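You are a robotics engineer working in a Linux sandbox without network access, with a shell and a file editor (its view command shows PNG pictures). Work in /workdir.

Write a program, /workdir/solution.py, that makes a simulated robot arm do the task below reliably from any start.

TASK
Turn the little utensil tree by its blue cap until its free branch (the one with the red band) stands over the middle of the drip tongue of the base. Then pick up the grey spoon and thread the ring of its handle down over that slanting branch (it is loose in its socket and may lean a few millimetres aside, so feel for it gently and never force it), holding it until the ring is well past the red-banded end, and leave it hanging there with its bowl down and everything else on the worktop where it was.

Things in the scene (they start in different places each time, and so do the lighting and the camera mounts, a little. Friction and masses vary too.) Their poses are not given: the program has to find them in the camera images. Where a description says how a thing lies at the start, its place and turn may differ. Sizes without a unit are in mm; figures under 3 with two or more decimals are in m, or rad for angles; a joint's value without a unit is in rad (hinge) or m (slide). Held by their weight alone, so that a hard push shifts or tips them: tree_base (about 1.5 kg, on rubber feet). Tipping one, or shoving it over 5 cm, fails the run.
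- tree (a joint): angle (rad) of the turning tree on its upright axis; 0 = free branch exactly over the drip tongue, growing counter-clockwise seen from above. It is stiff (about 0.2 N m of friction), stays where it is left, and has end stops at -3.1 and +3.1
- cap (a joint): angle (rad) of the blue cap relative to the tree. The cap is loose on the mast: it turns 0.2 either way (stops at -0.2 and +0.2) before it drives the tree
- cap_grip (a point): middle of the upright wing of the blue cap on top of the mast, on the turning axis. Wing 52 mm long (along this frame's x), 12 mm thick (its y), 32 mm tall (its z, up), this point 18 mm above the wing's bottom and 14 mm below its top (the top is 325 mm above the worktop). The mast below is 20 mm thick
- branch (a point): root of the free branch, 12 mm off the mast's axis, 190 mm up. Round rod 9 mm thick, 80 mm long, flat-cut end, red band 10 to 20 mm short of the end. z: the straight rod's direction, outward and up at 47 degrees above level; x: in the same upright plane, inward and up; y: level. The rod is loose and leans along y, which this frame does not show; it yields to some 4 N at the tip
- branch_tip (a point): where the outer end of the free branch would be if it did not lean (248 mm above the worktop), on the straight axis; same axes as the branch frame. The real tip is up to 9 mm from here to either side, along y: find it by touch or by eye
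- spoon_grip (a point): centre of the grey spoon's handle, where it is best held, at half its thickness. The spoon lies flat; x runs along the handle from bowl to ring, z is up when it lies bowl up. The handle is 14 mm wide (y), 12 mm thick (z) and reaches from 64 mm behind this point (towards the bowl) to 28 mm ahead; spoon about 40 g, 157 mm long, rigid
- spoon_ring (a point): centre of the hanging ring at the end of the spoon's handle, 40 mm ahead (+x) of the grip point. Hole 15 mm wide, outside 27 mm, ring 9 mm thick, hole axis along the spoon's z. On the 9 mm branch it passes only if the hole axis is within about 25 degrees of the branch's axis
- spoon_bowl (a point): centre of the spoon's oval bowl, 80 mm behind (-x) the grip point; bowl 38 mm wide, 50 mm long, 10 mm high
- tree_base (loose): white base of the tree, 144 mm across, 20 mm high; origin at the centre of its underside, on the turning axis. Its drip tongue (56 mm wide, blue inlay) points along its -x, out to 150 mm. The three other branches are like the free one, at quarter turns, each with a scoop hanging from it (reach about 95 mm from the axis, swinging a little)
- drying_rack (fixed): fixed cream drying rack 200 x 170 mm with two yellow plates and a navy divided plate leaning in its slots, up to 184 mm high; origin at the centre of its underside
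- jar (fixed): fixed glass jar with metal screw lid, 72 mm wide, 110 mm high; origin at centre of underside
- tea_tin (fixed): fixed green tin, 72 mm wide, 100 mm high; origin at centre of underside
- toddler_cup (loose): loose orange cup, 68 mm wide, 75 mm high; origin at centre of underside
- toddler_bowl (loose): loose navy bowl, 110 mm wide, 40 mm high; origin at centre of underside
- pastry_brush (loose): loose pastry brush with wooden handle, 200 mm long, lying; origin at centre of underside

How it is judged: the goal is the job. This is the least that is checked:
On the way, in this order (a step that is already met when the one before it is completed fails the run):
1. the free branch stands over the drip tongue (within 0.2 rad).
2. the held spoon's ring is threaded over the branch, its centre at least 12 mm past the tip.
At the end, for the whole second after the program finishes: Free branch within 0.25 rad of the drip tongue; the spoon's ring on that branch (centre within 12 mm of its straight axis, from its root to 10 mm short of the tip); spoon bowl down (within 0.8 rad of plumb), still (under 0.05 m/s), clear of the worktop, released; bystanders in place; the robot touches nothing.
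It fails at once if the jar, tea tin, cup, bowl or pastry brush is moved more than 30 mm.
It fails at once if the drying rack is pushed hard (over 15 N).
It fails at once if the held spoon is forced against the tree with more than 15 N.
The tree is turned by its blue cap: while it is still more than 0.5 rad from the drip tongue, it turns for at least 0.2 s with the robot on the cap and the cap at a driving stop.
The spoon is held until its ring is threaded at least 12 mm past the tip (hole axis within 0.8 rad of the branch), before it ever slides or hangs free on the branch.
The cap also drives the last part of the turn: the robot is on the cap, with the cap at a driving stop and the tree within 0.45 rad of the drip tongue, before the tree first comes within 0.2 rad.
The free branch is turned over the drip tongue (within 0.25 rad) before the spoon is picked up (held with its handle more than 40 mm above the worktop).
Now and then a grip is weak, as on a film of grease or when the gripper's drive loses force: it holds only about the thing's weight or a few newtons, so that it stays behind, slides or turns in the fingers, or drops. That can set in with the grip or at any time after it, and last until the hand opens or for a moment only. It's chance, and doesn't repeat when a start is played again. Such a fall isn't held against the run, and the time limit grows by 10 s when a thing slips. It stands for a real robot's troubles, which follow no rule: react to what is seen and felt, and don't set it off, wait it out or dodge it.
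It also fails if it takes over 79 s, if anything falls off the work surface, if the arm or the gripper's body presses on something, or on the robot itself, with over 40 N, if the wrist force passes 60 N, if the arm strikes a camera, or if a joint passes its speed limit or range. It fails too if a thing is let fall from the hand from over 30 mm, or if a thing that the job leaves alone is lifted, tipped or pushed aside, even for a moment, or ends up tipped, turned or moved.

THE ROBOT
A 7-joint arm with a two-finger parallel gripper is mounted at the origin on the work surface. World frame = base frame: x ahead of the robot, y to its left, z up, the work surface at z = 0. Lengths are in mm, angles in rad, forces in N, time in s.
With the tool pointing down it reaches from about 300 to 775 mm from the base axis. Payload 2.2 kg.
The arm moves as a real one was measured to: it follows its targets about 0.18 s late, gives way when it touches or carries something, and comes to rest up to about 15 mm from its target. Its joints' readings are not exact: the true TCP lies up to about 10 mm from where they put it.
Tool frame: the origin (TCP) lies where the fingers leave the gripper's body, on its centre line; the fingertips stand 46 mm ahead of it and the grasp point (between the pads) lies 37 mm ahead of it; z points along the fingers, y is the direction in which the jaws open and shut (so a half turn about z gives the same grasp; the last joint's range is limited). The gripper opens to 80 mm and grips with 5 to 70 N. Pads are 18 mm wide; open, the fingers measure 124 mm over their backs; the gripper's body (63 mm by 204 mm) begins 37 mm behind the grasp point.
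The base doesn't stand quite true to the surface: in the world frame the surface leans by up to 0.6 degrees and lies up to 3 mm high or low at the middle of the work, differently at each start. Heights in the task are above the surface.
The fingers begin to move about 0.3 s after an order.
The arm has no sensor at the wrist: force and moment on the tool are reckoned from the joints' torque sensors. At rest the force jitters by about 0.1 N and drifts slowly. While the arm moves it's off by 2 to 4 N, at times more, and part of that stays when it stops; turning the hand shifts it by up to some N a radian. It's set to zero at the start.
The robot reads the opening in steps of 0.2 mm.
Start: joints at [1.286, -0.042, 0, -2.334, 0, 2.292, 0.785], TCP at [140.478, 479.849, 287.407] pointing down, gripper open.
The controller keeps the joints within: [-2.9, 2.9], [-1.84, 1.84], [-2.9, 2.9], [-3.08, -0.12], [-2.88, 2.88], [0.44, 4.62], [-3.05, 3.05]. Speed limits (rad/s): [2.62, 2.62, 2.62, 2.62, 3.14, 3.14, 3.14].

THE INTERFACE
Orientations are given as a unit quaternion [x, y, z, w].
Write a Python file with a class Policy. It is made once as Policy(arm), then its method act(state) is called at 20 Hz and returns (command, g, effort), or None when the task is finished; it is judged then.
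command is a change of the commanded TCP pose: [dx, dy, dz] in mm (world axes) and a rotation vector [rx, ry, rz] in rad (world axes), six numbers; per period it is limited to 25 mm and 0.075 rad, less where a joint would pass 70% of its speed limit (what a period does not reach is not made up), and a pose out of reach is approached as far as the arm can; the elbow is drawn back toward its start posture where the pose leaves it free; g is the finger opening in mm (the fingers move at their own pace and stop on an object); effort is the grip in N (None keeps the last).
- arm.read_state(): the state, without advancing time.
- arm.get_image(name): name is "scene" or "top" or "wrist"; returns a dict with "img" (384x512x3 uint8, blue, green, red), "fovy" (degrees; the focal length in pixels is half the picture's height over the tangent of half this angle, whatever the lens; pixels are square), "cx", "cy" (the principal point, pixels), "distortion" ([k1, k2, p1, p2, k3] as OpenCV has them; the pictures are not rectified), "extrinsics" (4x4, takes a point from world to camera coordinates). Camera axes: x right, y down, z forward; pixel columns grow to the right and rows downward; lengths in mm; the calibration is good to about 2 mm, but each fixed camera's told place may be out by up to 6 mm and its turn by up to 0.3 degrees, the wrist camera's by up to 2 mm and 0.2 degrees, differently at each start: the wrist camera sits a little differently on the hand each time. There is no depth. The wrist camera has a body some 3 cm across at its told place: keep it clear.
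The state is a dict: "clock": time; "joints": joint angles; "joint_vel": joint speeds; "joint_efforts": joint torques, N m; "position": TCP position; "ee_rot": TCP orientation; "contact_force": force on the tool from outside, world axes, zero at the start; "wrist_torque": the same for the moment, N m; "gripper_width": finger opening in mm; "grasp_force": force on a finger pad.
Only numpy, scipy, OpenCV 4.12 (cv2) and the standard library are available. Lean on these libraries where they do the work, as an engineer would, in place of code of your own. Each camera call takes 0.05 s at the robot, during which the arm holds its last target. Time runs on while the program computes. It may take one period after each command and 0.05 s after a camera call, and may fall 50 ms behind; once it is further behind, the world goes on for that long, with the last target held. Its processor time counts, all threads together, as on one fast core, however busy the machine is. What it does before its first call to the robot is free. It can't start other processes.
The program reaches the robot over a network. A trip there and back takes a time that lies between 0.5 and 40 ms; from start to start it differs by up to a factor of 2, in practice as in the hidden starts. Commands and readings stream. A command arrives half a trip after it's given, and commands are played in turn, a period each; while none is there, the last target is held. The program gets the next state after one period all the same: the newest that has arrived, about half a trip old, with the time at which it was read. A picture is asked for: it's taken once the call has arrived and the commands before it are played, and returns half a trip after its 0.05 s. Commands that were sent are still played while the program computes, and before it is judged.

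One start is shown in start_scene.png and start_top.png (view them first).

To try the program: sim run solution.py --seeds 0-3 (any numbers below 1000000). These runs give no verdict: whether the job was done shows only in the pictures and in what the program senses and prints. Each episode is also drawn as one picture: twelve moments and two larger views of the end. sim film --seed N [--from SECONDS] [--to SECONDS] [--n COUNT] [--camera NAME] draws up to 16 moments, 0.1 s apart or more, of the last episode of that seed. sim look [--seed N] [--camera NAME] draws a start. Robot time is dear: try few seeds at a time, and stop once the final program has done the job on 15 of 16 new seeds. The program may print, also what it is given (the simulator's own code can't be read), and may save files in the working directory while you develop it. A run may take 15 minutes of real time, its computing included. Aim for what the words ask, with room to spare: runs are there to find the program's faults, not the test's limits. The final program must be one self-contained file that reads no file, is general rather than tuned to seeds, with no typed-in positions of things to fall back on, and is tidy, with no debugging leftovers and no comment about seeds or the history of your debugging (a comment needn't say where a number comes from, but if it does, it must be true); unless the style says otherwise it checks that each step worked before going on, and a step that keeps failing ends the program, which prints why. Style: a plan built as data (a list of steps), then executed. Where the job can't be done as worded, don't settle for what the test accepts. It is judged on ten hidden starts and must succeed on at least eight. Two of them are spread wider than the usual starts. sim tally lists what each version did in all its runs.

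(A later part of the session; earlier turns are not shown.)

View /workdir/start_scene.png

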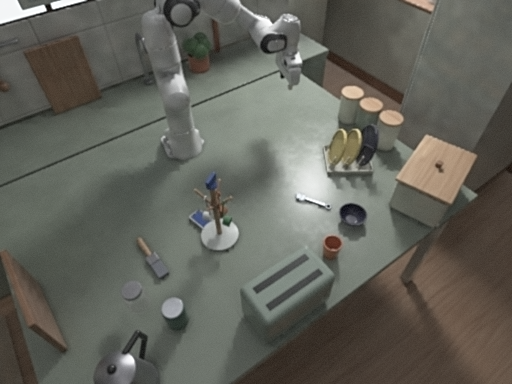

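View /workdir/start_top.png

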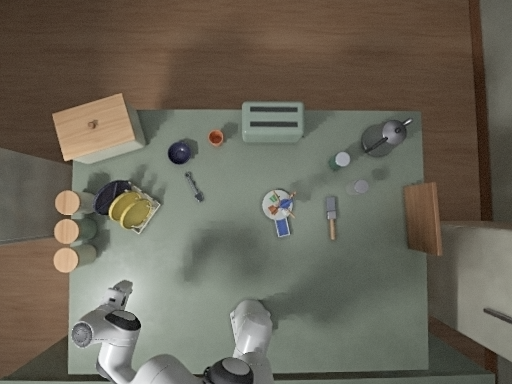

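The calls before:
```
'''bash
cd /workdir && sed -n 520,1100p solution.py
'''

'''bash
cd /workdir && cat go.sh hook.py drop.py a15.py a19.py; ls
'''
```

```text

    def look(self, camera="wrist"):
        return View(self.arm.get_image(camera))

    def hand_in(self, view):
        return view.camera @ inv(self.mount)

    def follow(self, target):
        """One period of steering towards a pose, with the joints' friction made up for."""
        if self.watch:
            self.watch()
        J = self.jacobian
        speed = twist(self.target, target) * METRES / PERIOD
        self.targets.append(target)
        coming = moved(self.hand, LOOK_AHEAD * J @ self.state["joint_vel"] / METRES)
        error = twist(coming, self.targets[-3])
        push = np.clip(np.linalg.pinv(J) @ (error * METRES + 0.25 * speed) / FRICTION_RAMP, -1, 1)
        stiffness = JOINT_STIFFNESS + J.T @ TOOL_STIFFNESS @ J
        offset = J @ np.linalg.solve(stiffness, SAG + FRICTION * push) / METRES
        if norm(speed[:3]) < 0.04 and norm(speed[3:]) < 0.2:
            error[:3] = apply(self.targets[-3], self.focus) - apply(coming, self.focus)
            self.trim += PERIOD * np.clip(error, -0.01 / METRES, 0.01 / METRES) * (1, 1, 1, 0.5, 0.5, 0.5)
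        else:
            self.trim[:3] *= 0.98
        command = twist(self.commanded, moved(target, offset + self.trim))
        command /= max(1, norm(command[:3]) / 24, norm(command[3:]) / 0.072)
        self.commanded = moved(self.commanded, command)
        yield command

    def wait(self, seconds):
        for _ in range(round(seconds / PERIOD)):
            yield from self.follow(self.target)

    def settle(self, tolerance=2.0, patience=1.5):
        """Wait until the hand is at rest near its target."""
        for tick in range(round(patience / PERIOD)):
            yield from self.follow(self.target)
            error = norm(apply(self.target, self.focus) - apply(self.hand, self.focus))
            speed = self.jacobian @ self.state["joint_vel"]
            if error < tolerance and norm(speed[:3]) < 0.004 * tolerance and norm(speed[3:]) < 0.025 * tolerance:
                return
            if error > 8 and tick % 12 == 11:       # the controller has cut commands short: make them up
                self.commanded = moved(self.commanded, twist(self.target, self.hand))

    def move(self, *waypoints, speed=380.0, spin=1.2, guard=11.0):
        """Go smoothly through poses.  A sudden force above the guard is a setback."""
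        poses = [self.target, *waypoints]
        rows = [np.r_[T[:3, 3], Rotation.from_matrix((T @ HAND_DOWN)[:3, :3]).as_euler("ZYX")] for T in poses]
        for row in rows:
            middle = bearing(row) + np.pi / 4       # the yaw at the middle of the last joint's range
            row[3] = middle + wrap(row[3] - middle)
        legs = np.diff(rows, axis=0)
        times = np.maximum(norm(legs[:, :3], axis=1) / speed, norm(legs[:, 3:], axis=1) / spin) + 0.01
        path = PchipInterpolator(np.r_[0, np.cumsum(times)] / times.sum(), rows)
        ramp = 0.2 + 0.25 * min(times.sum(), 1) + min(speed / 2000, times.sum())
        count = int((max(times.sum(), ramp) + ramp) / PERIOD)
        pace = np.convolve(np.ones(count - int(ramp / PERIOD)), np.hanning(int(ramp / PERIOD) + 3)[1:-1])
        progress = np.r_[0, np.cumsum(pace)] / pace.sum()

        def pose_at(tick):
            row = path(np.interp(tick, np.arange(len(progress)), progress))
            return pose(row[:3], Rotation.from_euler("ZYX", row[3:]).as_rotvec()) @ HAND_DOWN

        tick = 0.0
        while tick < len(pace):
            ahead = jacobian(self.state["joints"] + 0.25 * self.state["joint_vel"])
            rates = np.linalg.pinv(ahead) @ (twist(self.target, pose_at(tick + 1)) * METRES) / PERIOD
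            tick += 1 / max(1, np.max(abs(rates) / JOINT_SPEEDS))
            yield from self.follow(pose_at(tick))
            if tick > 6 and (norm(self.forces[-1] - np.median(self.forces, axis=0)) > guard or norm(self.forces[-1]) > 25):
                self.give_way()
                raise Setback("the hand ran into something")

    def feel(self, direction, distance, speed, limit):
        """Go straight until something resists with the limit force.  Returns whether it did."""
        start, count = self.target, int(distance / speed / PERIOD) + 1
        rest = np.mean(list(self.forces)[-5:], axis=0)
        for travel in np.r_[np.linspace(0, distance, count + 1)[1:], [distance] * 4]:
            yield from self.follow(pose(direction * travel) @ start)
            sudden, gradual = (np.array([self.forces[-8], rest]) - self.forces[-1]) @ direction
            if sudden > limit or gradual > limit + 2.5:
                self.give_way()
                return True
        return False

    def give_way(self):
        """Take the hand's present place as the target."""
        here = pose(self.hand[:3, 3] - self.target[:3, 3]) @ self.target
        self.targets.extend([here] * 4)

    def grip(self, effort):
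        self.opening, self.effort = 0.0, effort
        widths = deque(maxlen=4)
        yield from self.wait(0.4)
        for _ in range(30):
            yield from self.follow(self.target)
            widths.append(self.width)
            if len(widths) == 4 and np.ptp(widths) < 0.3:
                break
        if self.squeeze < effort / 2:
            raise Setback("the fingers do not grip firmly")

    def release(self, opening):
        self.watch, self.opening = None, opening
        for _ in range(30):
            yield from self.follow(self.target)
            if self.width > opening - 8:
                break


# ---------------------------------------------------------------- room for the hand

Block = namedtuple("Block", "frame half_x half_y radius height")    # an upright prism with rounded corners
Reach = namedtuple("Reach", "purpose hand spoon_goal")              # purpose: "thread", "push" or "carry"

CLEARANCE, GRASP_OPENING = 12, 34
SAFE_HEIGHT = 400           # of the TCP: the fingers clear the cap
BODY = np.r_[grid([-32, 0, 32], np.linspace(-102, 102, 11), [0, -33, -66]),
             rounded([(71, 6, -44)], 19),
             np.vstack([circle(48, 12) - z * Z for z in (80, 130, 180, 220)])]
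FINGERS = np.r_[grid([-10, 10], [-29, 29], [46]), grid([-12, 12], [-39, 39], [15])]
WRIST = grid([-47, 0], [-55, 20, 90], [-40, 40])


def tree_blocks(base):
    """The turned tree above its base: the scoops beside and behind, the free branch, the cap."""
    return [Block(base, 0, 55, 30, 255), Block(base @ pose(28 * X), 28, 0, 30, 255),
            Block(base @ pose(-35 * X), 30, 5, 8, 255), Block(base, 0, 0, 28, 326)]


def base_blocks(base):
    return [Block(base, 0, 0, 72, 20), Block(base @ pose(-110 * X), 40, 28, 0, 14)]


def rack_blocks(rack):
    """The tray, then the leaning pegs and plates in three tiers."""
    return [Block(rack, 100, 85, 0, 20), Block(rack, 90, 70, 0, 45), Block(rack, 82, 80, 0, 85),
            Block(rack @ pose(-20 * X), 85, 80, 0, 184)]


def clearance(points, blocks):
    """The least distance of the points from the blocks.  Room overhead counts more, as heights are known best."""
    gaps = []
    for block in blocks:
        x, y, z = ((points - block.frame[:3, 3]) @ block.frame[:3, :3]).T
        aside = np.hypot(np.maximum(abs(x) - block.half_x, 0), np.maximum(abs(y) - block.half_y, 0))
        gaps.append(np.maximum(aside - block.radius, 2.5 * (z - block.height)).min())
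    return min(gaps)


def room(hand, blocks):
    """The clearance of the fingers, the gripper's body, the camera and the wrist, if the arm can go there."""
    if not can_reach(hand):
        return -np.inf
    wrist = wrist_centre(hand)
    return clearance(np.r_[apply(hand, np.r_[BODY, FINGERS]), apply(pose(wrist, Z * bearing(wrist)), WRIST)], blocks)


def pads_at(spoon, along, pitch, yaw=0.0, aside=0.0):
    """The hand with its pads at the spoon's handle and its fingertips as low as the spoon's underside."""
    rise = 9 * (np.cos(pitch) + abs(np.sin(pitch))) - 6
    return spoon @ hand_at((along, aside, rise), yaw, pitch) @ pose(-GRASP_DEPTH * Z)


def steepest_tilt(tree):
    """How far the hand can tilt in front of the branch before the elbow is folded to its limit."""
    return np.clip((np.hypot(tree.x, tree.y) - 420) / 260, 0.03, 0.6)


def threading_grasp(spoon, blocks, tree):
    """The roomiest grasp to thread from, and its room.

    It is near the spoon's balance point, and leans towards the ring so that the hand tilts less at the branch.
    The nearer the tree, the more it leans: that keeps the elbow off its limit and the wrist from straightening.
    """
    lean = np.interp(np.hypot(tree.x, tree.y), [550, 640], [0.5, 0.36])
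    grasps = [pads_at(spoon, -8 - 42 * pitch, pitch) for pitch in (lean, lean - 0.06)]
    return max(((min(room(hand, blocks), 2 * CLEARANCE), hand) for hand in grasps), key=lambda pair: pair[0])


def carrying_grasps(spoon):
    return [pads_at(spoon, along, lean) for along, lean in grid([-25, -42, 0], [0, -0.3])]


def ways_into_the_open(spoon, blocks, tree):
    """Short pushes and carries that leave more room to grasp the spoon, with their costs."""
    points = np.vstack(SPOON)[::5]
    least_gap = min(clearance(apply(spoon, points), blocks), 6)
    for x, y in grid([0, -50, -100, -150], [0, 45, -45, 55, -55, 70, -70, 90, -90, 120, -120])[1:]:
        way = [spoon @ pose(share * np.r_[x, y, 0]) for share in (0.3, 0.6, 1)]
        goal, side = way[-1], np.sign(y)
        if norm(goal[:2, 3]) < 370 or min(clearance(apply(place, points), blocks) for place in way) < least_gap:
            continue
        in_the_open = threading_grasp(goal, blocks, tree)[0] > CLEARANCE + 6
        if in_the_open:
            for hand in carrying_grasps(spoon):
                yield np.hypot(x, y) + 60, Reach("carry", hand, goal)
        if x == 0 and (in_the_open or max(room(hand, blocks) for hand in carrying_grasps(goal)) > 4):
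            for lean in (0.35, -0.35, 0.45, -0.45, 0.6, -0.6):   # the hand turned across, its narrow side to the obstacle
                hand = pads_at(spoon, -22, lean, side * np.sign(lean) * np.pi / 2, -23 * side)
                yield abs(y) + abs(abs(lean) - 0.45) + 300 * (not in_the_open), Reach("push", hand, goal)


def ways_back(spoon, place):
    """Grasps by which a fallen spoon might be carried to a place, with their costs."""
    for along, lean, yaw in grid([-25, -44, -5, 12], [0, -0.2, 0.2, -0.35, 0.35, -0.55, 0.55], [0, np.pi]):
        for swivel in (0, -0.4):
            yield (abs(along + 28) + 60 * abs(lean) + yaw - 100 * swivel,
                   Reach("carry", pads_at(spoon, along, lean, yaw), place @ turn(Z, swivel)))


def choose_way(ways, spoon, blocks):
    """The cheapest way with room to spare and a bent wrist at both its ends, or else the nearest to that."""
    rated = []
    for cost, way in ways:
        ends = [way.hand, way.spoon_goal @ inv(spoon) @ way.hand]
        gap = min(CLEARANCE, *(room(hand, blocks) for hand in ends))
        if gap > 0:
            rated.append((gap - 6 * any(is_awkward(hand, way.purpose == "carry") for hand in ends), -cost, way))
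    return max(rated, key=lambda rating: rating[:2])[2] if rated else None


# ---------------------------------------------------------------- the steps

class Job:
    """What is known of the scene, and the steps of the job.  A step may return the name of the next."""

    def __init__(self, robot):
        self.robot = robot
        self.home = robot.hand
        self.rough_base = self.tree = None
        self.bystanders = []        # as blocks
        self.spoon = None           # its pose where it lies
        self.spoon_from_top = None  # the same as the top camera saw it, until the wrist camera has
        self.on_edge = False        # whether it has fallen so
        self.free_place = None      # a pose from which it has been picked up
        self.reach = None           # how the hand is to get at it
        self.held = None            # its pose in the hand
        self.tip = None             # the pose of the free branch's real tip, while the hand is near it

    def base(self):
        return self.tree.frame(self.tree.tongue)

    def blocks(self):
        """What the hand keeps clear of.  The fingers may come down on the base if the spoon lies there."""
        return self.bystanders + tree_blocks(self.base()) + ([] if self.lies_on_tree() else base_blocks(self.base()))

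    def raised(self, height=SAFE_HEIGHT):
        target = self.robot.target
        return pose(Z * max(height - target[2, 3], 0)) @ target

    def corner(self, near, far):
        """A waypoint between a pose in front of the tree and one elsewhere, that keeps the hand off the tree."""
        a, b = apply(inv(self.base()), [near[:3, 3], far[:3, 3]])
        shift = self.base()[:3, :3] @ (0, np.clip(b[1], -230, 230) - a[1], 0)
        position = near[:2, 3] + shift[:2]
        position *= max(1, 330 / norm(position))
        return hand_at(np.r_[position, near[2, 3]], bearing(near[:3, 0]))

    # Turning the tree

    def survey(self):
        yield from self.robot.wait(PERIOD)
        view = self.robot.look("top")
        self.rough_base, rack = spot_tree(view), spot_rack(view)
        if self.rough_base is None or rack is None:
            raise Setback("the top camera does not show the tree and the rack")
        self.spoon = self.spoon_from_top = self.spoon_seen_from_top(view)
        self.bystanders = rack_blocks(rack) + [Block(pose(top * (1, 1, 0)), 0, 0, radius, top[2])
                                               for top, radius in spot_round_things(view, self.rough_base)]

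    def measure_tree(self):
        """Look down on the tree from two sides, which also shows up the wrist camera's own error."""
        robot, views = self.robot, []
        above = self.rough_base[:3, 3] + (SAFE_HEIGHT + 5) * Z
        robot.opening = 80
        for yaw in bearing(self.rough_base[:3, 0]) + np.array([0.3, np.pi / 2]):
            goal = hand_at(above, yaw)
            halfway = moved(robot.target, twist(robot.target, goal) / 2)
            halfway[2, 3] = max(halfway[2, 3], above[2] - 10)
            yield from robot.move(halfway, goal)
            yield from robot.settle(3)
            views.append(robot.look())
        guess = guess_tree(views, self.rough_base)
        if guess is None:
            raise Setback("the wrist camera does not show the cap and the red band")
        self.tree, quality = fit_tree(guess, Tree(10, 10, 6, 0.015, 0.015, 0.15, 0.2, 0.3, 0.08, 1.2, 1.2), views)
        if min(quality[[0, 1, 3]]) < 0.5 or abs(wrap(self.tree.wing - self.tree.heading)) > CAP_PLAY + 0.1:
            raise Setback("the tree's outline does not fit the pictures")

    def turn_tree(self):
        robot, tree = self.robot, self.tree
        if abs(tree.angle()) < 0.06:
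            return
        sweep = wrap(tree.heading - tree.wing) - tree.angle() - np.sign(tree.angle()) * (CAP_PLAY + 0.015)
        grasps = [tree.frame(tree.wing) @ hand_at((CAP_HEIGHT + GRASP_DEPTH) * Z, yaw) for yaw in (0, np.pi)]
        grasp = min(grasps, key=lambda hand: abs(wrist_turn(hand) - sweep / 2))
        robot.opening = 40
        yield from robot.move(grasp @ pose(-45 * Z))
        yield from robot.move(grasp, speed=120)
        yield from robot.settle(1, 0.8)
        yield from robot.grip(40)
        robot.watch = self.watch_cap
        yield from robot.move(grasp @ turn(Z, -sweep), spin=1.0)
        yield from robot.wait(0.3)
        yield from robot.release(40)
        self.tree = tree._replace(heading=tree.tongue, wing=tree.wing + sweep)

    def watch_cap(self):
        if abs(self.robot.width - WING_THICKNESS) > 4:
            raise Setback("the fingers do not hold the cap")

    def leave_cap(self):
        yield from self.robot.release(70)
        yield from self.robot.move(self.raised(), speed=200)

    def check_turn(self):
        self.robot.opening = 80
        yield from self.robot.move(self.raised(), speed=200)
        yield from self.robot.settle(3)
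        spread = Tree(4, 4, 2, 0.002, 0.002, 0.003, 0.15, 0.2, 0.01, 0.05, 0.05)
        self.tree, quality = fit_tree(self.tree, spread, [self.robot.look()])
        if min(quality[:2]) < 0.5 or abs(self.tree.angle()) > 0.08:
            raise Setback("the free branch is not over the middle of the tongue")

    # Getting hold of the spoon

    @staticmethod
    def spoon_seen_from_top(view):
        score, spoon = spot_spoon(view, 450 * X, 420, 4.0)
        if score < 0.55:
            raise Setback("the top camera does not show the spoon")
        return spoon

    def search_from_top(self):
        yield from self.robot.move(self.raised(), pose(Z * (SAFE_HEIGHT - self.home[2, 3])) @ self.home)
        self.spoon = self.spoon_seen_from_top(self.robot.look("top"))

    def lies_on_tree(self):
        points = apply(self.spoon, np.vstack(SPOON)) * (1, 1, 0)
        return clearance(points, base_blocks(self.base())) < 0.5

    def fit_lying_spoon(self, view, turn_spread, reaches):
        tilt = 0.08 if self.lies_on_tree() else 0.005
        spoon, quality = fit_pose(lambda T, _: [("spoon", placed(T, FACES), [])], self.spoon,
                                  (5, 5, 5 + 50 * tilt, 0.005, tilt, turn_spread), [view], reaches)
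        return spoon, quality[0]

    def find_spoon(self):
        robot = self.robot
        middle = apply(self.spoon, SPOON_MIDDLE)
        local = apply(inv(self.base()), middle)
        above = apply(self.base(), (-160, local[1], 0)) if norm(local[:2]) < 160 and local[0] < -60 else middle
        above = above[:2] * max(1, 340 / norm(above[:2]))
        robot.opening = 80
        yield from robot.move(self.raised(), hand_at(np.r_[above, SAFE_HEIGHT], bearing(above), -0.1))
        yield from robot.settle(4)
        view = robot.look()
        score, self.spoon = spot_spoon(view, middle, 60 if self.free_place is None else 200, 3.0)
        self.spoon, quality = self.fit_lying_spoon(view, 0.08, (8, 5, 3))
        if score < 0.55 or quality < 0.35:
            raise Setback("the wrist camera does not show the spoon")
        self.on_edge = self.free_place is not None and quality < 0.72
        if self.spoon_from_top is not None:     # the top camera's error is much the same for the things nearby
            error = pose(apply(self.spoon, SPOON_MIDDLE) - apply(self.spoon_from_top, SPOON_MIDDLE))
            self.bystanders = [block._replace(frame=error @ block.frame) for block in self.bystanders]
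            self.spoon_from_top = None

    def make_room(self):
        """Move the spoon into the open if the hand has no room to take it as threading needs."""
        robot = self.robot
        blocks = self.blocks()
        gap, hand = threading_grasp(self.spoon, blocks, self.tree)
        if gap > CLEARANCE and not (is_awkward(hand, True) or self.on_edge or self.lies_on_tree()):
            self.reach = Reach("thread", hand, None)
            return
        ways = [] if self.lies_on_tree() else list(ways_into_the_open(self.spoon, blocks, self.tree))
        if self.free_place is not None:     # a push comes first for a spoon on its edge, as that topples it
            ways += [(cost + 100 * self.on_edge, way) for cost, way in ways_back(self.spoon, self.free_place)]
        self.reach = choose_way(ways, self.spoon, blocks)
        if self.reach is None:
            raise Setback("there is no room for the hand beside the spoon")
        if self.reach.purpose == "push":
            shift = (self.reach.spoon_goal[:3, 3] - self.spoon[:3, 3]) * (1, 1, 0)
            yield from self.lower_to_spoon()
            yield from robot.move(pose(1.5 * Z + shift * (1 + 6 / norm(shift))) @ robot.target, speed=80)
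            yield from robot.move(pose(25 * Z - 10 * shift / norm(shift)) @ robot.target, speed=150)
            self.spoon = self.reach.spoon_goal
        else:
            yield from self.take_spoon()
            yield from robot.move(pose(30 * Z) @ robot.target, speed=120)
            yield from self.lay_down(self.reach.spoon_goal, 25)
        return "find the spoon"

    def lower_to_spoon(self):
        """Take a closer look, touch down beside the spoon as the reach says, and lift just clear again."""
        robot, hand = self.robot, self.reach.hand
        viewpoint = pose(Z * (100 if self.reach.purpose == "push" else 50)) @ hand
        ring_in_view = pose(20 * self.spoon[:3, 0]) @ viewpoint
        if self.reach.purpose == "thread" and room(ring_in_view, self.blocks()) > CLEARANCE:
            viewpoint = ring_in_view
        yield from robot.move(pose(Z * (SAFE_HEIGHT - 15 - viewpoint[2, 3])) @ viewpoint, viewpoint)
        yield from robot.settle(3)
        spoon, quality = self.fit_lying_spoon(robot.look(), 0.02, (20, 12, 6, 4))
        if quality > 0.5:
            hand, self.spoon = spoon @ inv(self.spoon) @ hand, spoon
        robot.opening = GRASP_OPENING
        height = 18 if self.lies_on_tree() else 9
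        yield from robot.move(pose(35 * Z) @ hand, pose(height * Z) @ hand, speed=110, guard=7)
        yield from robot.wait(0.25)
        touched = yield from robot.feel(-Z, height + 12, 22, 2.5)
        flat = not (self.on_edge or self.lies_on_tree())
        if flat and (not touched or robot.hand[2, 3] > hand[2, 3] + 7):
            raise Setback("the fingertips do not come down on the worktop")
        yield from robot.move(pose(1.5 * Z) @ robot.target)

    def take_spoon(self):
        robot = self.robot
        yield from self.lower_to_spoon()
        yield from robot.grip(45)
        self.watch_spoon()
        robot.watch = self.watch_spoon
        in_hand = inv(robot.hand) @ self.spoon
        self.held = pose(-in_hand[1, 3] * Y) @ in_hand

    def watch_spoon(self):
        if abs(self.robot.width - HANDLE_WIDTH) > 4:
            raise Setback("the fingers do not hold the spoon")

    def lay_down(self, place, height):
        """Carry the spoon to a height above a place, lower it until it rests there, and let go."""
        robot = self.robot
        above = pose(height * Z) @ place @ inv(self.held)
        level = pose(Z * max(robot.target[2, 3] - above[2, 3], 0)) @ above
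        from_front = norm((robot.target - self.base())[:2, 3]) < 230 < 100 + norm((level - robot.target)[:2, 3])
        yield from robot.move(*[self.corner(robot.target, level)] * bool(from_front), level, above, speed=280)
        yield from robot.wait(0.3)
        if height > 30:     # a spoon that hangs askew can swivel level in a light grip
            yield from robot.feel(-Z, height - 15, 50, 2.5)
            robot.effort = 8
            yield from robot.wait(0.3)
        yield from robot.feel(-Z, robot.target[2, 3] - above[2, 3] + height + 12, 28, 3)
        yield from robot.release(GRASP_OPENING)
        self.spoon, self.held = place, None

    def fit_held_spoon(self, view, reaches, hiding=()):
        """The spoon's pose in the hand, and whether its outline was found."""
        hand = self.robot.hand_in(view)

        def parts(ring_pose, _):
            spoon = hand @ ring_pose @ pose(-RING_CENTRE)
            return [("dark", placed(spoon, SPOON[:-1]), hiding), ("grey", placed(spoon, FACES[:-1]), hiding)]

        found, quality = fit_pose(parts, self.held @ pose(RING_CENTRE), (4, 2, 3, 0.03, 0.06, 0.03), [view], reaches)
        return found @ pose(-RING_CENTRE), max(quality) > 0.6

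    def has_slipped(self, view, hiding=()):
        held, seen = self.fit_held_spoon(view, (12, 6, 4), hiding)
        return not seen or norm(apply(held, RING_CENTRE) - apply(self.held, RING_CENTRE)) > 1.2

    def look_with_spoon(self):
        view = self.robot.look()
        if self.has_slipped(view):
            raise Setback("the spoon has slipped in the fingers")
        return view

    def pick_spoon(self):
        robot = self.robot
        yield from self.take_spoon()
        self.free_place = self.spoon
        yield from robot.move(pose(55 * Z) @ robot.target, speed=150)
        yield from robot.wait(0.2)
        held, seen = self.fit_held_spoon(robot.look(), (30, 20, 10, 5, 4))
        if not seen or norm(apply(held, RING_CENTRE) - apply(self.held, RING_CENTRE)) > 8:
            raise Setback("the spoon does not sit in the fingers as it was gripped")
        self.held = held
        robot.focus = apply(held, RING_CENTRE)

    # Hanging it up

    def aligned_tilt(self):
        """The hand's tilt with the ring square to the branch."""
        return BRANCH_TILT - np.arcsin(-self.held[2, 0])

    def ring_at(self, tip, depth, aside=0.0, over=0.0, tilt=None):
        """The hand that holds the ring's centre a depth past a tip, or beside and over that place."""
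        if tilt is None:
            tilt = np.clip(steepest_tilt(self.tree), self.aligned_tilt() - 0.22, self.aligned_tilt())
        ring_pose = tip @ pose((over, aside, -depth), Y * (self.aligned_tilt() - tilt))
        return ring_pose @ pose(-RING_CENTRE) @ inv(self.held)

    def ring_from_tip(self):
        return apply(inv(self.tip) @ self.robot.hand @ self.held, RING_CENTRE)

    def carry_spoon(self):
        robot = self.robot
        goal = self.ring_at(self.tree.tip(), -32, 26, 8)
        corner = pose(10 * Z) @ self.corner(goal, robot.target)
        yield from robot.move(self.raised(corner[2, 3]), corner, goal, speed=320)
        self.tip = self.tree.tip()

    def fit_branch(self, views, reaches):
        def parts(tip, view):
            spoon = placed(self.robot.hand_in(view) @ self.held, SPOON[:-1])
            return [("wood", [apply(tip, ROD)], spoon), ("red", [apply(tip, BAND)], spoon)]

        return fit_pose(parts, self.tip, (5, 5, 5, 0.03, 0.02, 0.001), views, reaches)

    def measure_branch(self):
        """Hold the ring to either side of the tip, so that the camera sees past it, and triangulate."""
        robot = self.robot
        yield from robot.settle(3)
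        views = [self.look_with_spoon()]
        band = apply(self.tip, -15 * Z) - views[0].camera[:3, 3]
        shifts = [norm(band) * views[0].ray(blob.mean(0)) - band for blob in views[0].blobs(RED, 150)[:3]]
        shifts = [shift for shift in shifts if norm(shift) < 22]
        if not shifts:
            raise Setback("the wrist camera does not show the red band")
        self.tip = pose(shifts[0]) @ self.tip
        self.tip, _ = self.fit_branch(views, (16, 10, 5))
        yield from robot.move(self.ring_at(self.tip, -20, -22, 5), speed=120)
        yield from robot.settle(2)
        views.append(self.look_with_spoon())
        self.tip, quality = self.fit_branch(views, (16, 10, 5, 4))
        if quality[0] < 0.5 or quality[1] < 0.25:
            raise Setback("the branch's outline does not fit the pictures")

    def thread_ring(self):
        robot = self.robot
        yield from robot.move(self.ring_at(self.tip, -13), speed=80)
        yield from robot.settle(1, 1.0)
        self.look_with_spoon()
        if (yield from robot.feel(-self.tip[:3, 2], 29, 16, 2.5)):
            raise Setback("the ring catches on the tip")
        view = robot.look()
        end = cylinder(4.5, -10, 0)
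        tip, quality = fit_pose(lambda T, _: [("wood", [apply(T, end)], [])], self.tip,
                                (2, 2, 1, 0.005, 0.005, 0.001), [view], (20, 10, 5))
        if self.has_slipped(view, [apply(tip, cylinder(5, -16, 0))]):
            self.held, seen = self.fit_held_spoon(view, (40, 30, 20, 10, 5, 4), [apply(tip, cylinder(5, -16, 0))])
            if not seen:
                raise Setback("the spoon has slipped in the fingers")
        self.tip = tip
        offset = self.ring_from_tip()
        if quality[0] < 0.4 or norm(offset[:2]) > 4.5 or offset[2] > -5:
            raise Setback("the branch has not come through the ring")

    def slide_ring(self):
        """Take the ring on down past the band, while the camera clears the cap and the gripper's body the tip."""
        robot = self.robot
        tilt = max(0.3, self.aligned_tilt())
        cap = apply(self.tip @ inv(self.tree.tip()) @ self.tree.frame(self.tree.wing), np.vstack(CAP))
        goals = [self.ring_at(self.tip, depth, tilt=tilt) for depth in range(28, 39, 2)]
        clear = [hand for hand in goals if norm(cap - (hand @ robot.mount)[:3, 3], axis=1).min() > 30
                 and apply(inv(hand), self.tip[:3, 3])[0] > 41]
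        yield from robot.move(clear[-1] if clear else goals[0], speed=18, spin=0.2, guard=5)
        yield from robot.wait(0.25)
        robot.look()
        if self.ring_from_tip()[2] > -22:
            raise Setback("the ring is not past the red band")

    def let_go(self):
        robot = self.robot
        clear_of_branch = self.ring_at(self.tip, -20)
        yield from robot.release(50)
        yield from robot.wait(0.3)
        self.held = None
        yield from robot.move(clear_of_branch, speed=110)

    def check_hanging(self):
        """Watch the spoon until it hangs still."""
        robot, tip, self.tip = self.robot, self.tip, None
        spoon, bowls = tip @ pose(-65 * Z, -0.58 * Y) @ pose(-RING_CENTRE), []
        for _ in range(12):
            yield from robot.wait(0.3)
            found, quality = fit_pose(lambda T, _: [("dark", placed(T, SPOON), [apply(tip, ROD)])], spoon,
                                      (4, 4, 6, 0.1, 0.2, 0.15), [robot.look()], (30, 20, 10, 5, 4))
            bowls.append(apply(found, -80 * X) if quality[0] > 0.5 else None)
            last = bowls[-3:]
            if len(last) == 3 and all(bowl is None for bowl in last):
                break
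```

```text
cat solution.py hook.py $2 > dev.py; sim run dev.py --seeds $1

# ---- development hooks
import pickle,time,os
np.set_printoptions(precision=2,suppress=True,linewidth=170)
REC={'log':[],'views':[],'fits':[]}; CUR=['']
_look=Robot.look
def look(self,camera='wrist'):
    shot=self.arm.get_image(camera); v=View(shot); v.n=len(REC['views']); j=POL[0].job
    REC['views'].append(dict(shot=shot,cam=camera,t=self.state['clock'],step=CUR[0],mount=self.mount,held=j.held,tip=j.tip,spoon=j.spoon,tree=j.tree and tuple(j.tree))); return v
Robot.look=look
_fit=fit
def fit(model,guess,spread,views,reaches):
    t=time.process_time(); v,q=_fit(model,guess,spread,views,reaches)
    print('    fit',CUR[0],[x.n for x in views],v,q,'%.2fs'%(time.process_time()-t))
    for x in views: REC['fits'].append((x.n,[s for _,ss,_ in model(v,x) for s in ss]))
    return v,q
def traced(step):
    def action(job):
        CUR[0]=step.name; r=job.robot; print('%.1f'%r.state['clock'],step.name,r.state['joints'],'w%.1f f%.0f'%(r.width,r.state['grasp_force']))
        res=yield from step.action(job)
        if step.name in('check the turn','measure the tree'): print('    angle %.3f cap %.3f'%(job.tree.angle(),wrap(job.tree.wing-job.tree.heading)))
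        if step.name=='make room': print('    reach',job.reach.purpose)
        if step.name=='pick up the spoon': print('    ring in hand',apply(job.held,RING_CENTRE),'pitch %.2f'%np.arcsin(-job.held[2,0]))
        if step.name in('thread the ring','slide it past the band'): print('    ring from tip',job.ring_from_tip(),'cam r %.0f'%norm((r.hand@r.mount)[:2,3]-job.tree[:2]))
        return res
    return step._replace(action=action)
PLAN[:]=[traced(s) for s in PLAN]
POL=[]
_P=Policy
class Policy(_P):
    def __init__(s,arm):
        POL.append(s); _P.__init__(s,arm)
    def act(s,st):
        try: r=_P.act(s,st)
        except Exception:
            import traceback; print(traceback.format_exc()); r=None
        REC['log'].append((st,s.robot.target,s.robot.commanded,CUR[0],s.robot.focus))
        if r is None or (st['clock']>78 and len(REC['log'])%40==0):
            b=s.job.rough_base; name='d/run_%s.pkl'%('x' if b is None else '%d_%d'%(b[0,3],b[1,3])); pickle.dump(REC,open(name,'wb')); print(name)
        return r

_P2=Policy
class Policy(_P2):
    t0=None; done=None
    def act(s,st):
        r=_P2.act(s,st)
        if r is None or s.job.rough_base is None: return r
        k=int(abs(s.job.rough_base[0,3])+abs(s.job.rough_base[1,3]))%len(WHEN); step,delay=WHEN[k]
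        if s.t0 is None and CUR[0]==step: s.t0=st['clock']+delay; print('DROP planned',step,delay)
        if s.t0 is not None and s.t0<st['clock']<s.t0+.45: return r[0],17,r[2]
        return r
WHEN=[('carry it to the tree',1.3),('measure the branch',0.),('measure the branch',.8),('thread the ring',.3)]
from a13 import *; from solution import *
R=pickle.load(open('layouts.pkl','rb')); np.set_printoptions(precision=2,suppress=True,linewidth=170)
def tr_(n):
    b,sp,bl,re,tr=R[n%100]
    if re is None: re=Reach("thread",None,None)
    if n>=100:
        k=(430 if n%2 else 760)/np.hypot(tr.x,tr.y); tr=tr._replace(x=tr.x*k,y=tr.y*k)
    A=Arm(np.array([1.286,-.042,0,-2.334,0,2.292,.785])); r=Robot(A); j=Job(r); j.tree=tr; Q=[]; E=[]
    def go(*w,**k):
        run(A,r,r.move(*w,**k),lambda:Q.append(A.qc)); run(A,r,r.wait(.6),lambda:Q.append(A.qc)); E.append(norm(twist(r.hand,r.target)[:3]))
    m=apply(sp,SPOON_MIDDLE); go(hand_at(np.r_[m[:2],400],bearing(m),-.1))
    if re.spoon_goal is not None:
        go(pose(Z*(385-re.hand[2,3]))@re.hand,re.hand); go(re.spoon_goal@inv(sp)@re.hand); sp=re.spoon_goal; go(j.raised(),hand_at(np.r_[m[:2],400],bearing(m),-.1))
    h=threading_grasp(sp,bl,tr)[1]; go(pose(Z*(385-h[2,3]))@h,h); j.held=inv(h)@sp; m1=np.min(np.minimum(np.array(Q)-LO,HI-np.array(Q)),0); Q.clear()
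    cl=[]; run(A,r,j.carry_spoon(),lambda:(Q.append(A.qc),cl.append(clearance(np.r_[apply(r.hand,np.r_[BODY,FINGERS]),apply(r.hand@j.held,np.vstack(SPOON)[::9])],[Block(j.base(),0,0,72,255),Block(j.base(),0,0,28,326)]+bl[:4]))))
    go(j.ring_at(j.tip,-20,-22,5),speed=120); go(j.ring_at(j.tip,-13),speed=80); go(j.ring_at(j.tip,16),speed=16)
    T=j.tip; L=[]; r.look=lambda:0
    run(A,r,j.slide_ring(),lambda:(Q.append(A.qc),L.append(norm(j.ring_from_tip()[:2])))); d=j.ring_from_tip()[2]; cr=norm((r.hand@pose((71,6,-44)))[:2,3]-tr[:2]); go(j.ring_at(T,-20))
    return n,np.hypot(tr.x,tr.y),m1,np.min(np.minimum(np.array(Q)-LO,HI-np.array(Q)),0),max(E),max(L),d,cr,min(cl),A.t
_i=Robot.__init__
def ini(s,a): _i(s,a); s.mount=pose((71,6,-44)); s.squeeze=0
Robot.__init__=ini
_r=Arm.read_state; Arm.read_state=lambda s:dict(_r(s),grasp_force=0)
if __name__=='__main__':
  for n,rho,m1,m2,e,l,d,cr,cl,t in Pool(4).map(tr_,range(112)):
    if m1.min()<.25 or m2.min()<.08 or e>4 or l>2.2 or cl<8 or n>=100: print(n,round(rho),m1[3:],m2[3:],'e%.1f lat%.1f d%.0f cam%.0f cl%.0f'%(e,l,d,cr,cl))
from solution import *; import pickle,time
R=pickle.load(open('layouts.pkl','rb'))
rng=np.random.default_rng(0); C=Counter()
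for n in range(150):
    b,sp,bl,re,tr=R[n%60]
    if re.spoon_goal is not None: sp=re.spoon_goal
    s=b@pose((rng.normal(-125,35),rng.normal(0,45),8),Z*rng.normal(0,.7))@pose(25*X)
    on=clearance(apply(s,np.vstack(SPOON))*(1,1,0),base_blocks(b))<.5; B=bl[:8]+bl[10:] if on else bl
    t=time.time(); W=list(ways_back(s,sp))+([] if on else list(ways_into_the_open(s,B,tr))); w=choose_way(W,s,B); C[on,w is not None,w is not None and is_awkward(w.hand,True)]+=1
    if w is None: print(on,apply(inv(b)@s,SPOON_MIDDLE).round(),round(bearing((inv(b)@s)[:3,0]),1),round(norm(b[:2,3])),max(room(x.hand,B) for _,x in W).round(),'%.2f'%(time.time()-t))
print(C)
P.npy
a1.py
a10.py
a11.py
a12.py
a13.py
a14.py
a15.py
a16.py
a17.py
a18.py
a19.py
a2.py
a3.py
a4.py
a5.py
a6.py
a7.py
a8.py
a9.py
d
dev.py
drop.py
fit.py
go.sh
hook.py
kin.py
layouts.pkl
lib.py
m.png
m0.png
m1.png
m2.png
p0.py
p1.py
p1b.py
p2.py
pics
pl.py
show.py
solution.py
start_scene.png
start_top.png
sur.py
vis.py
vw.py
```

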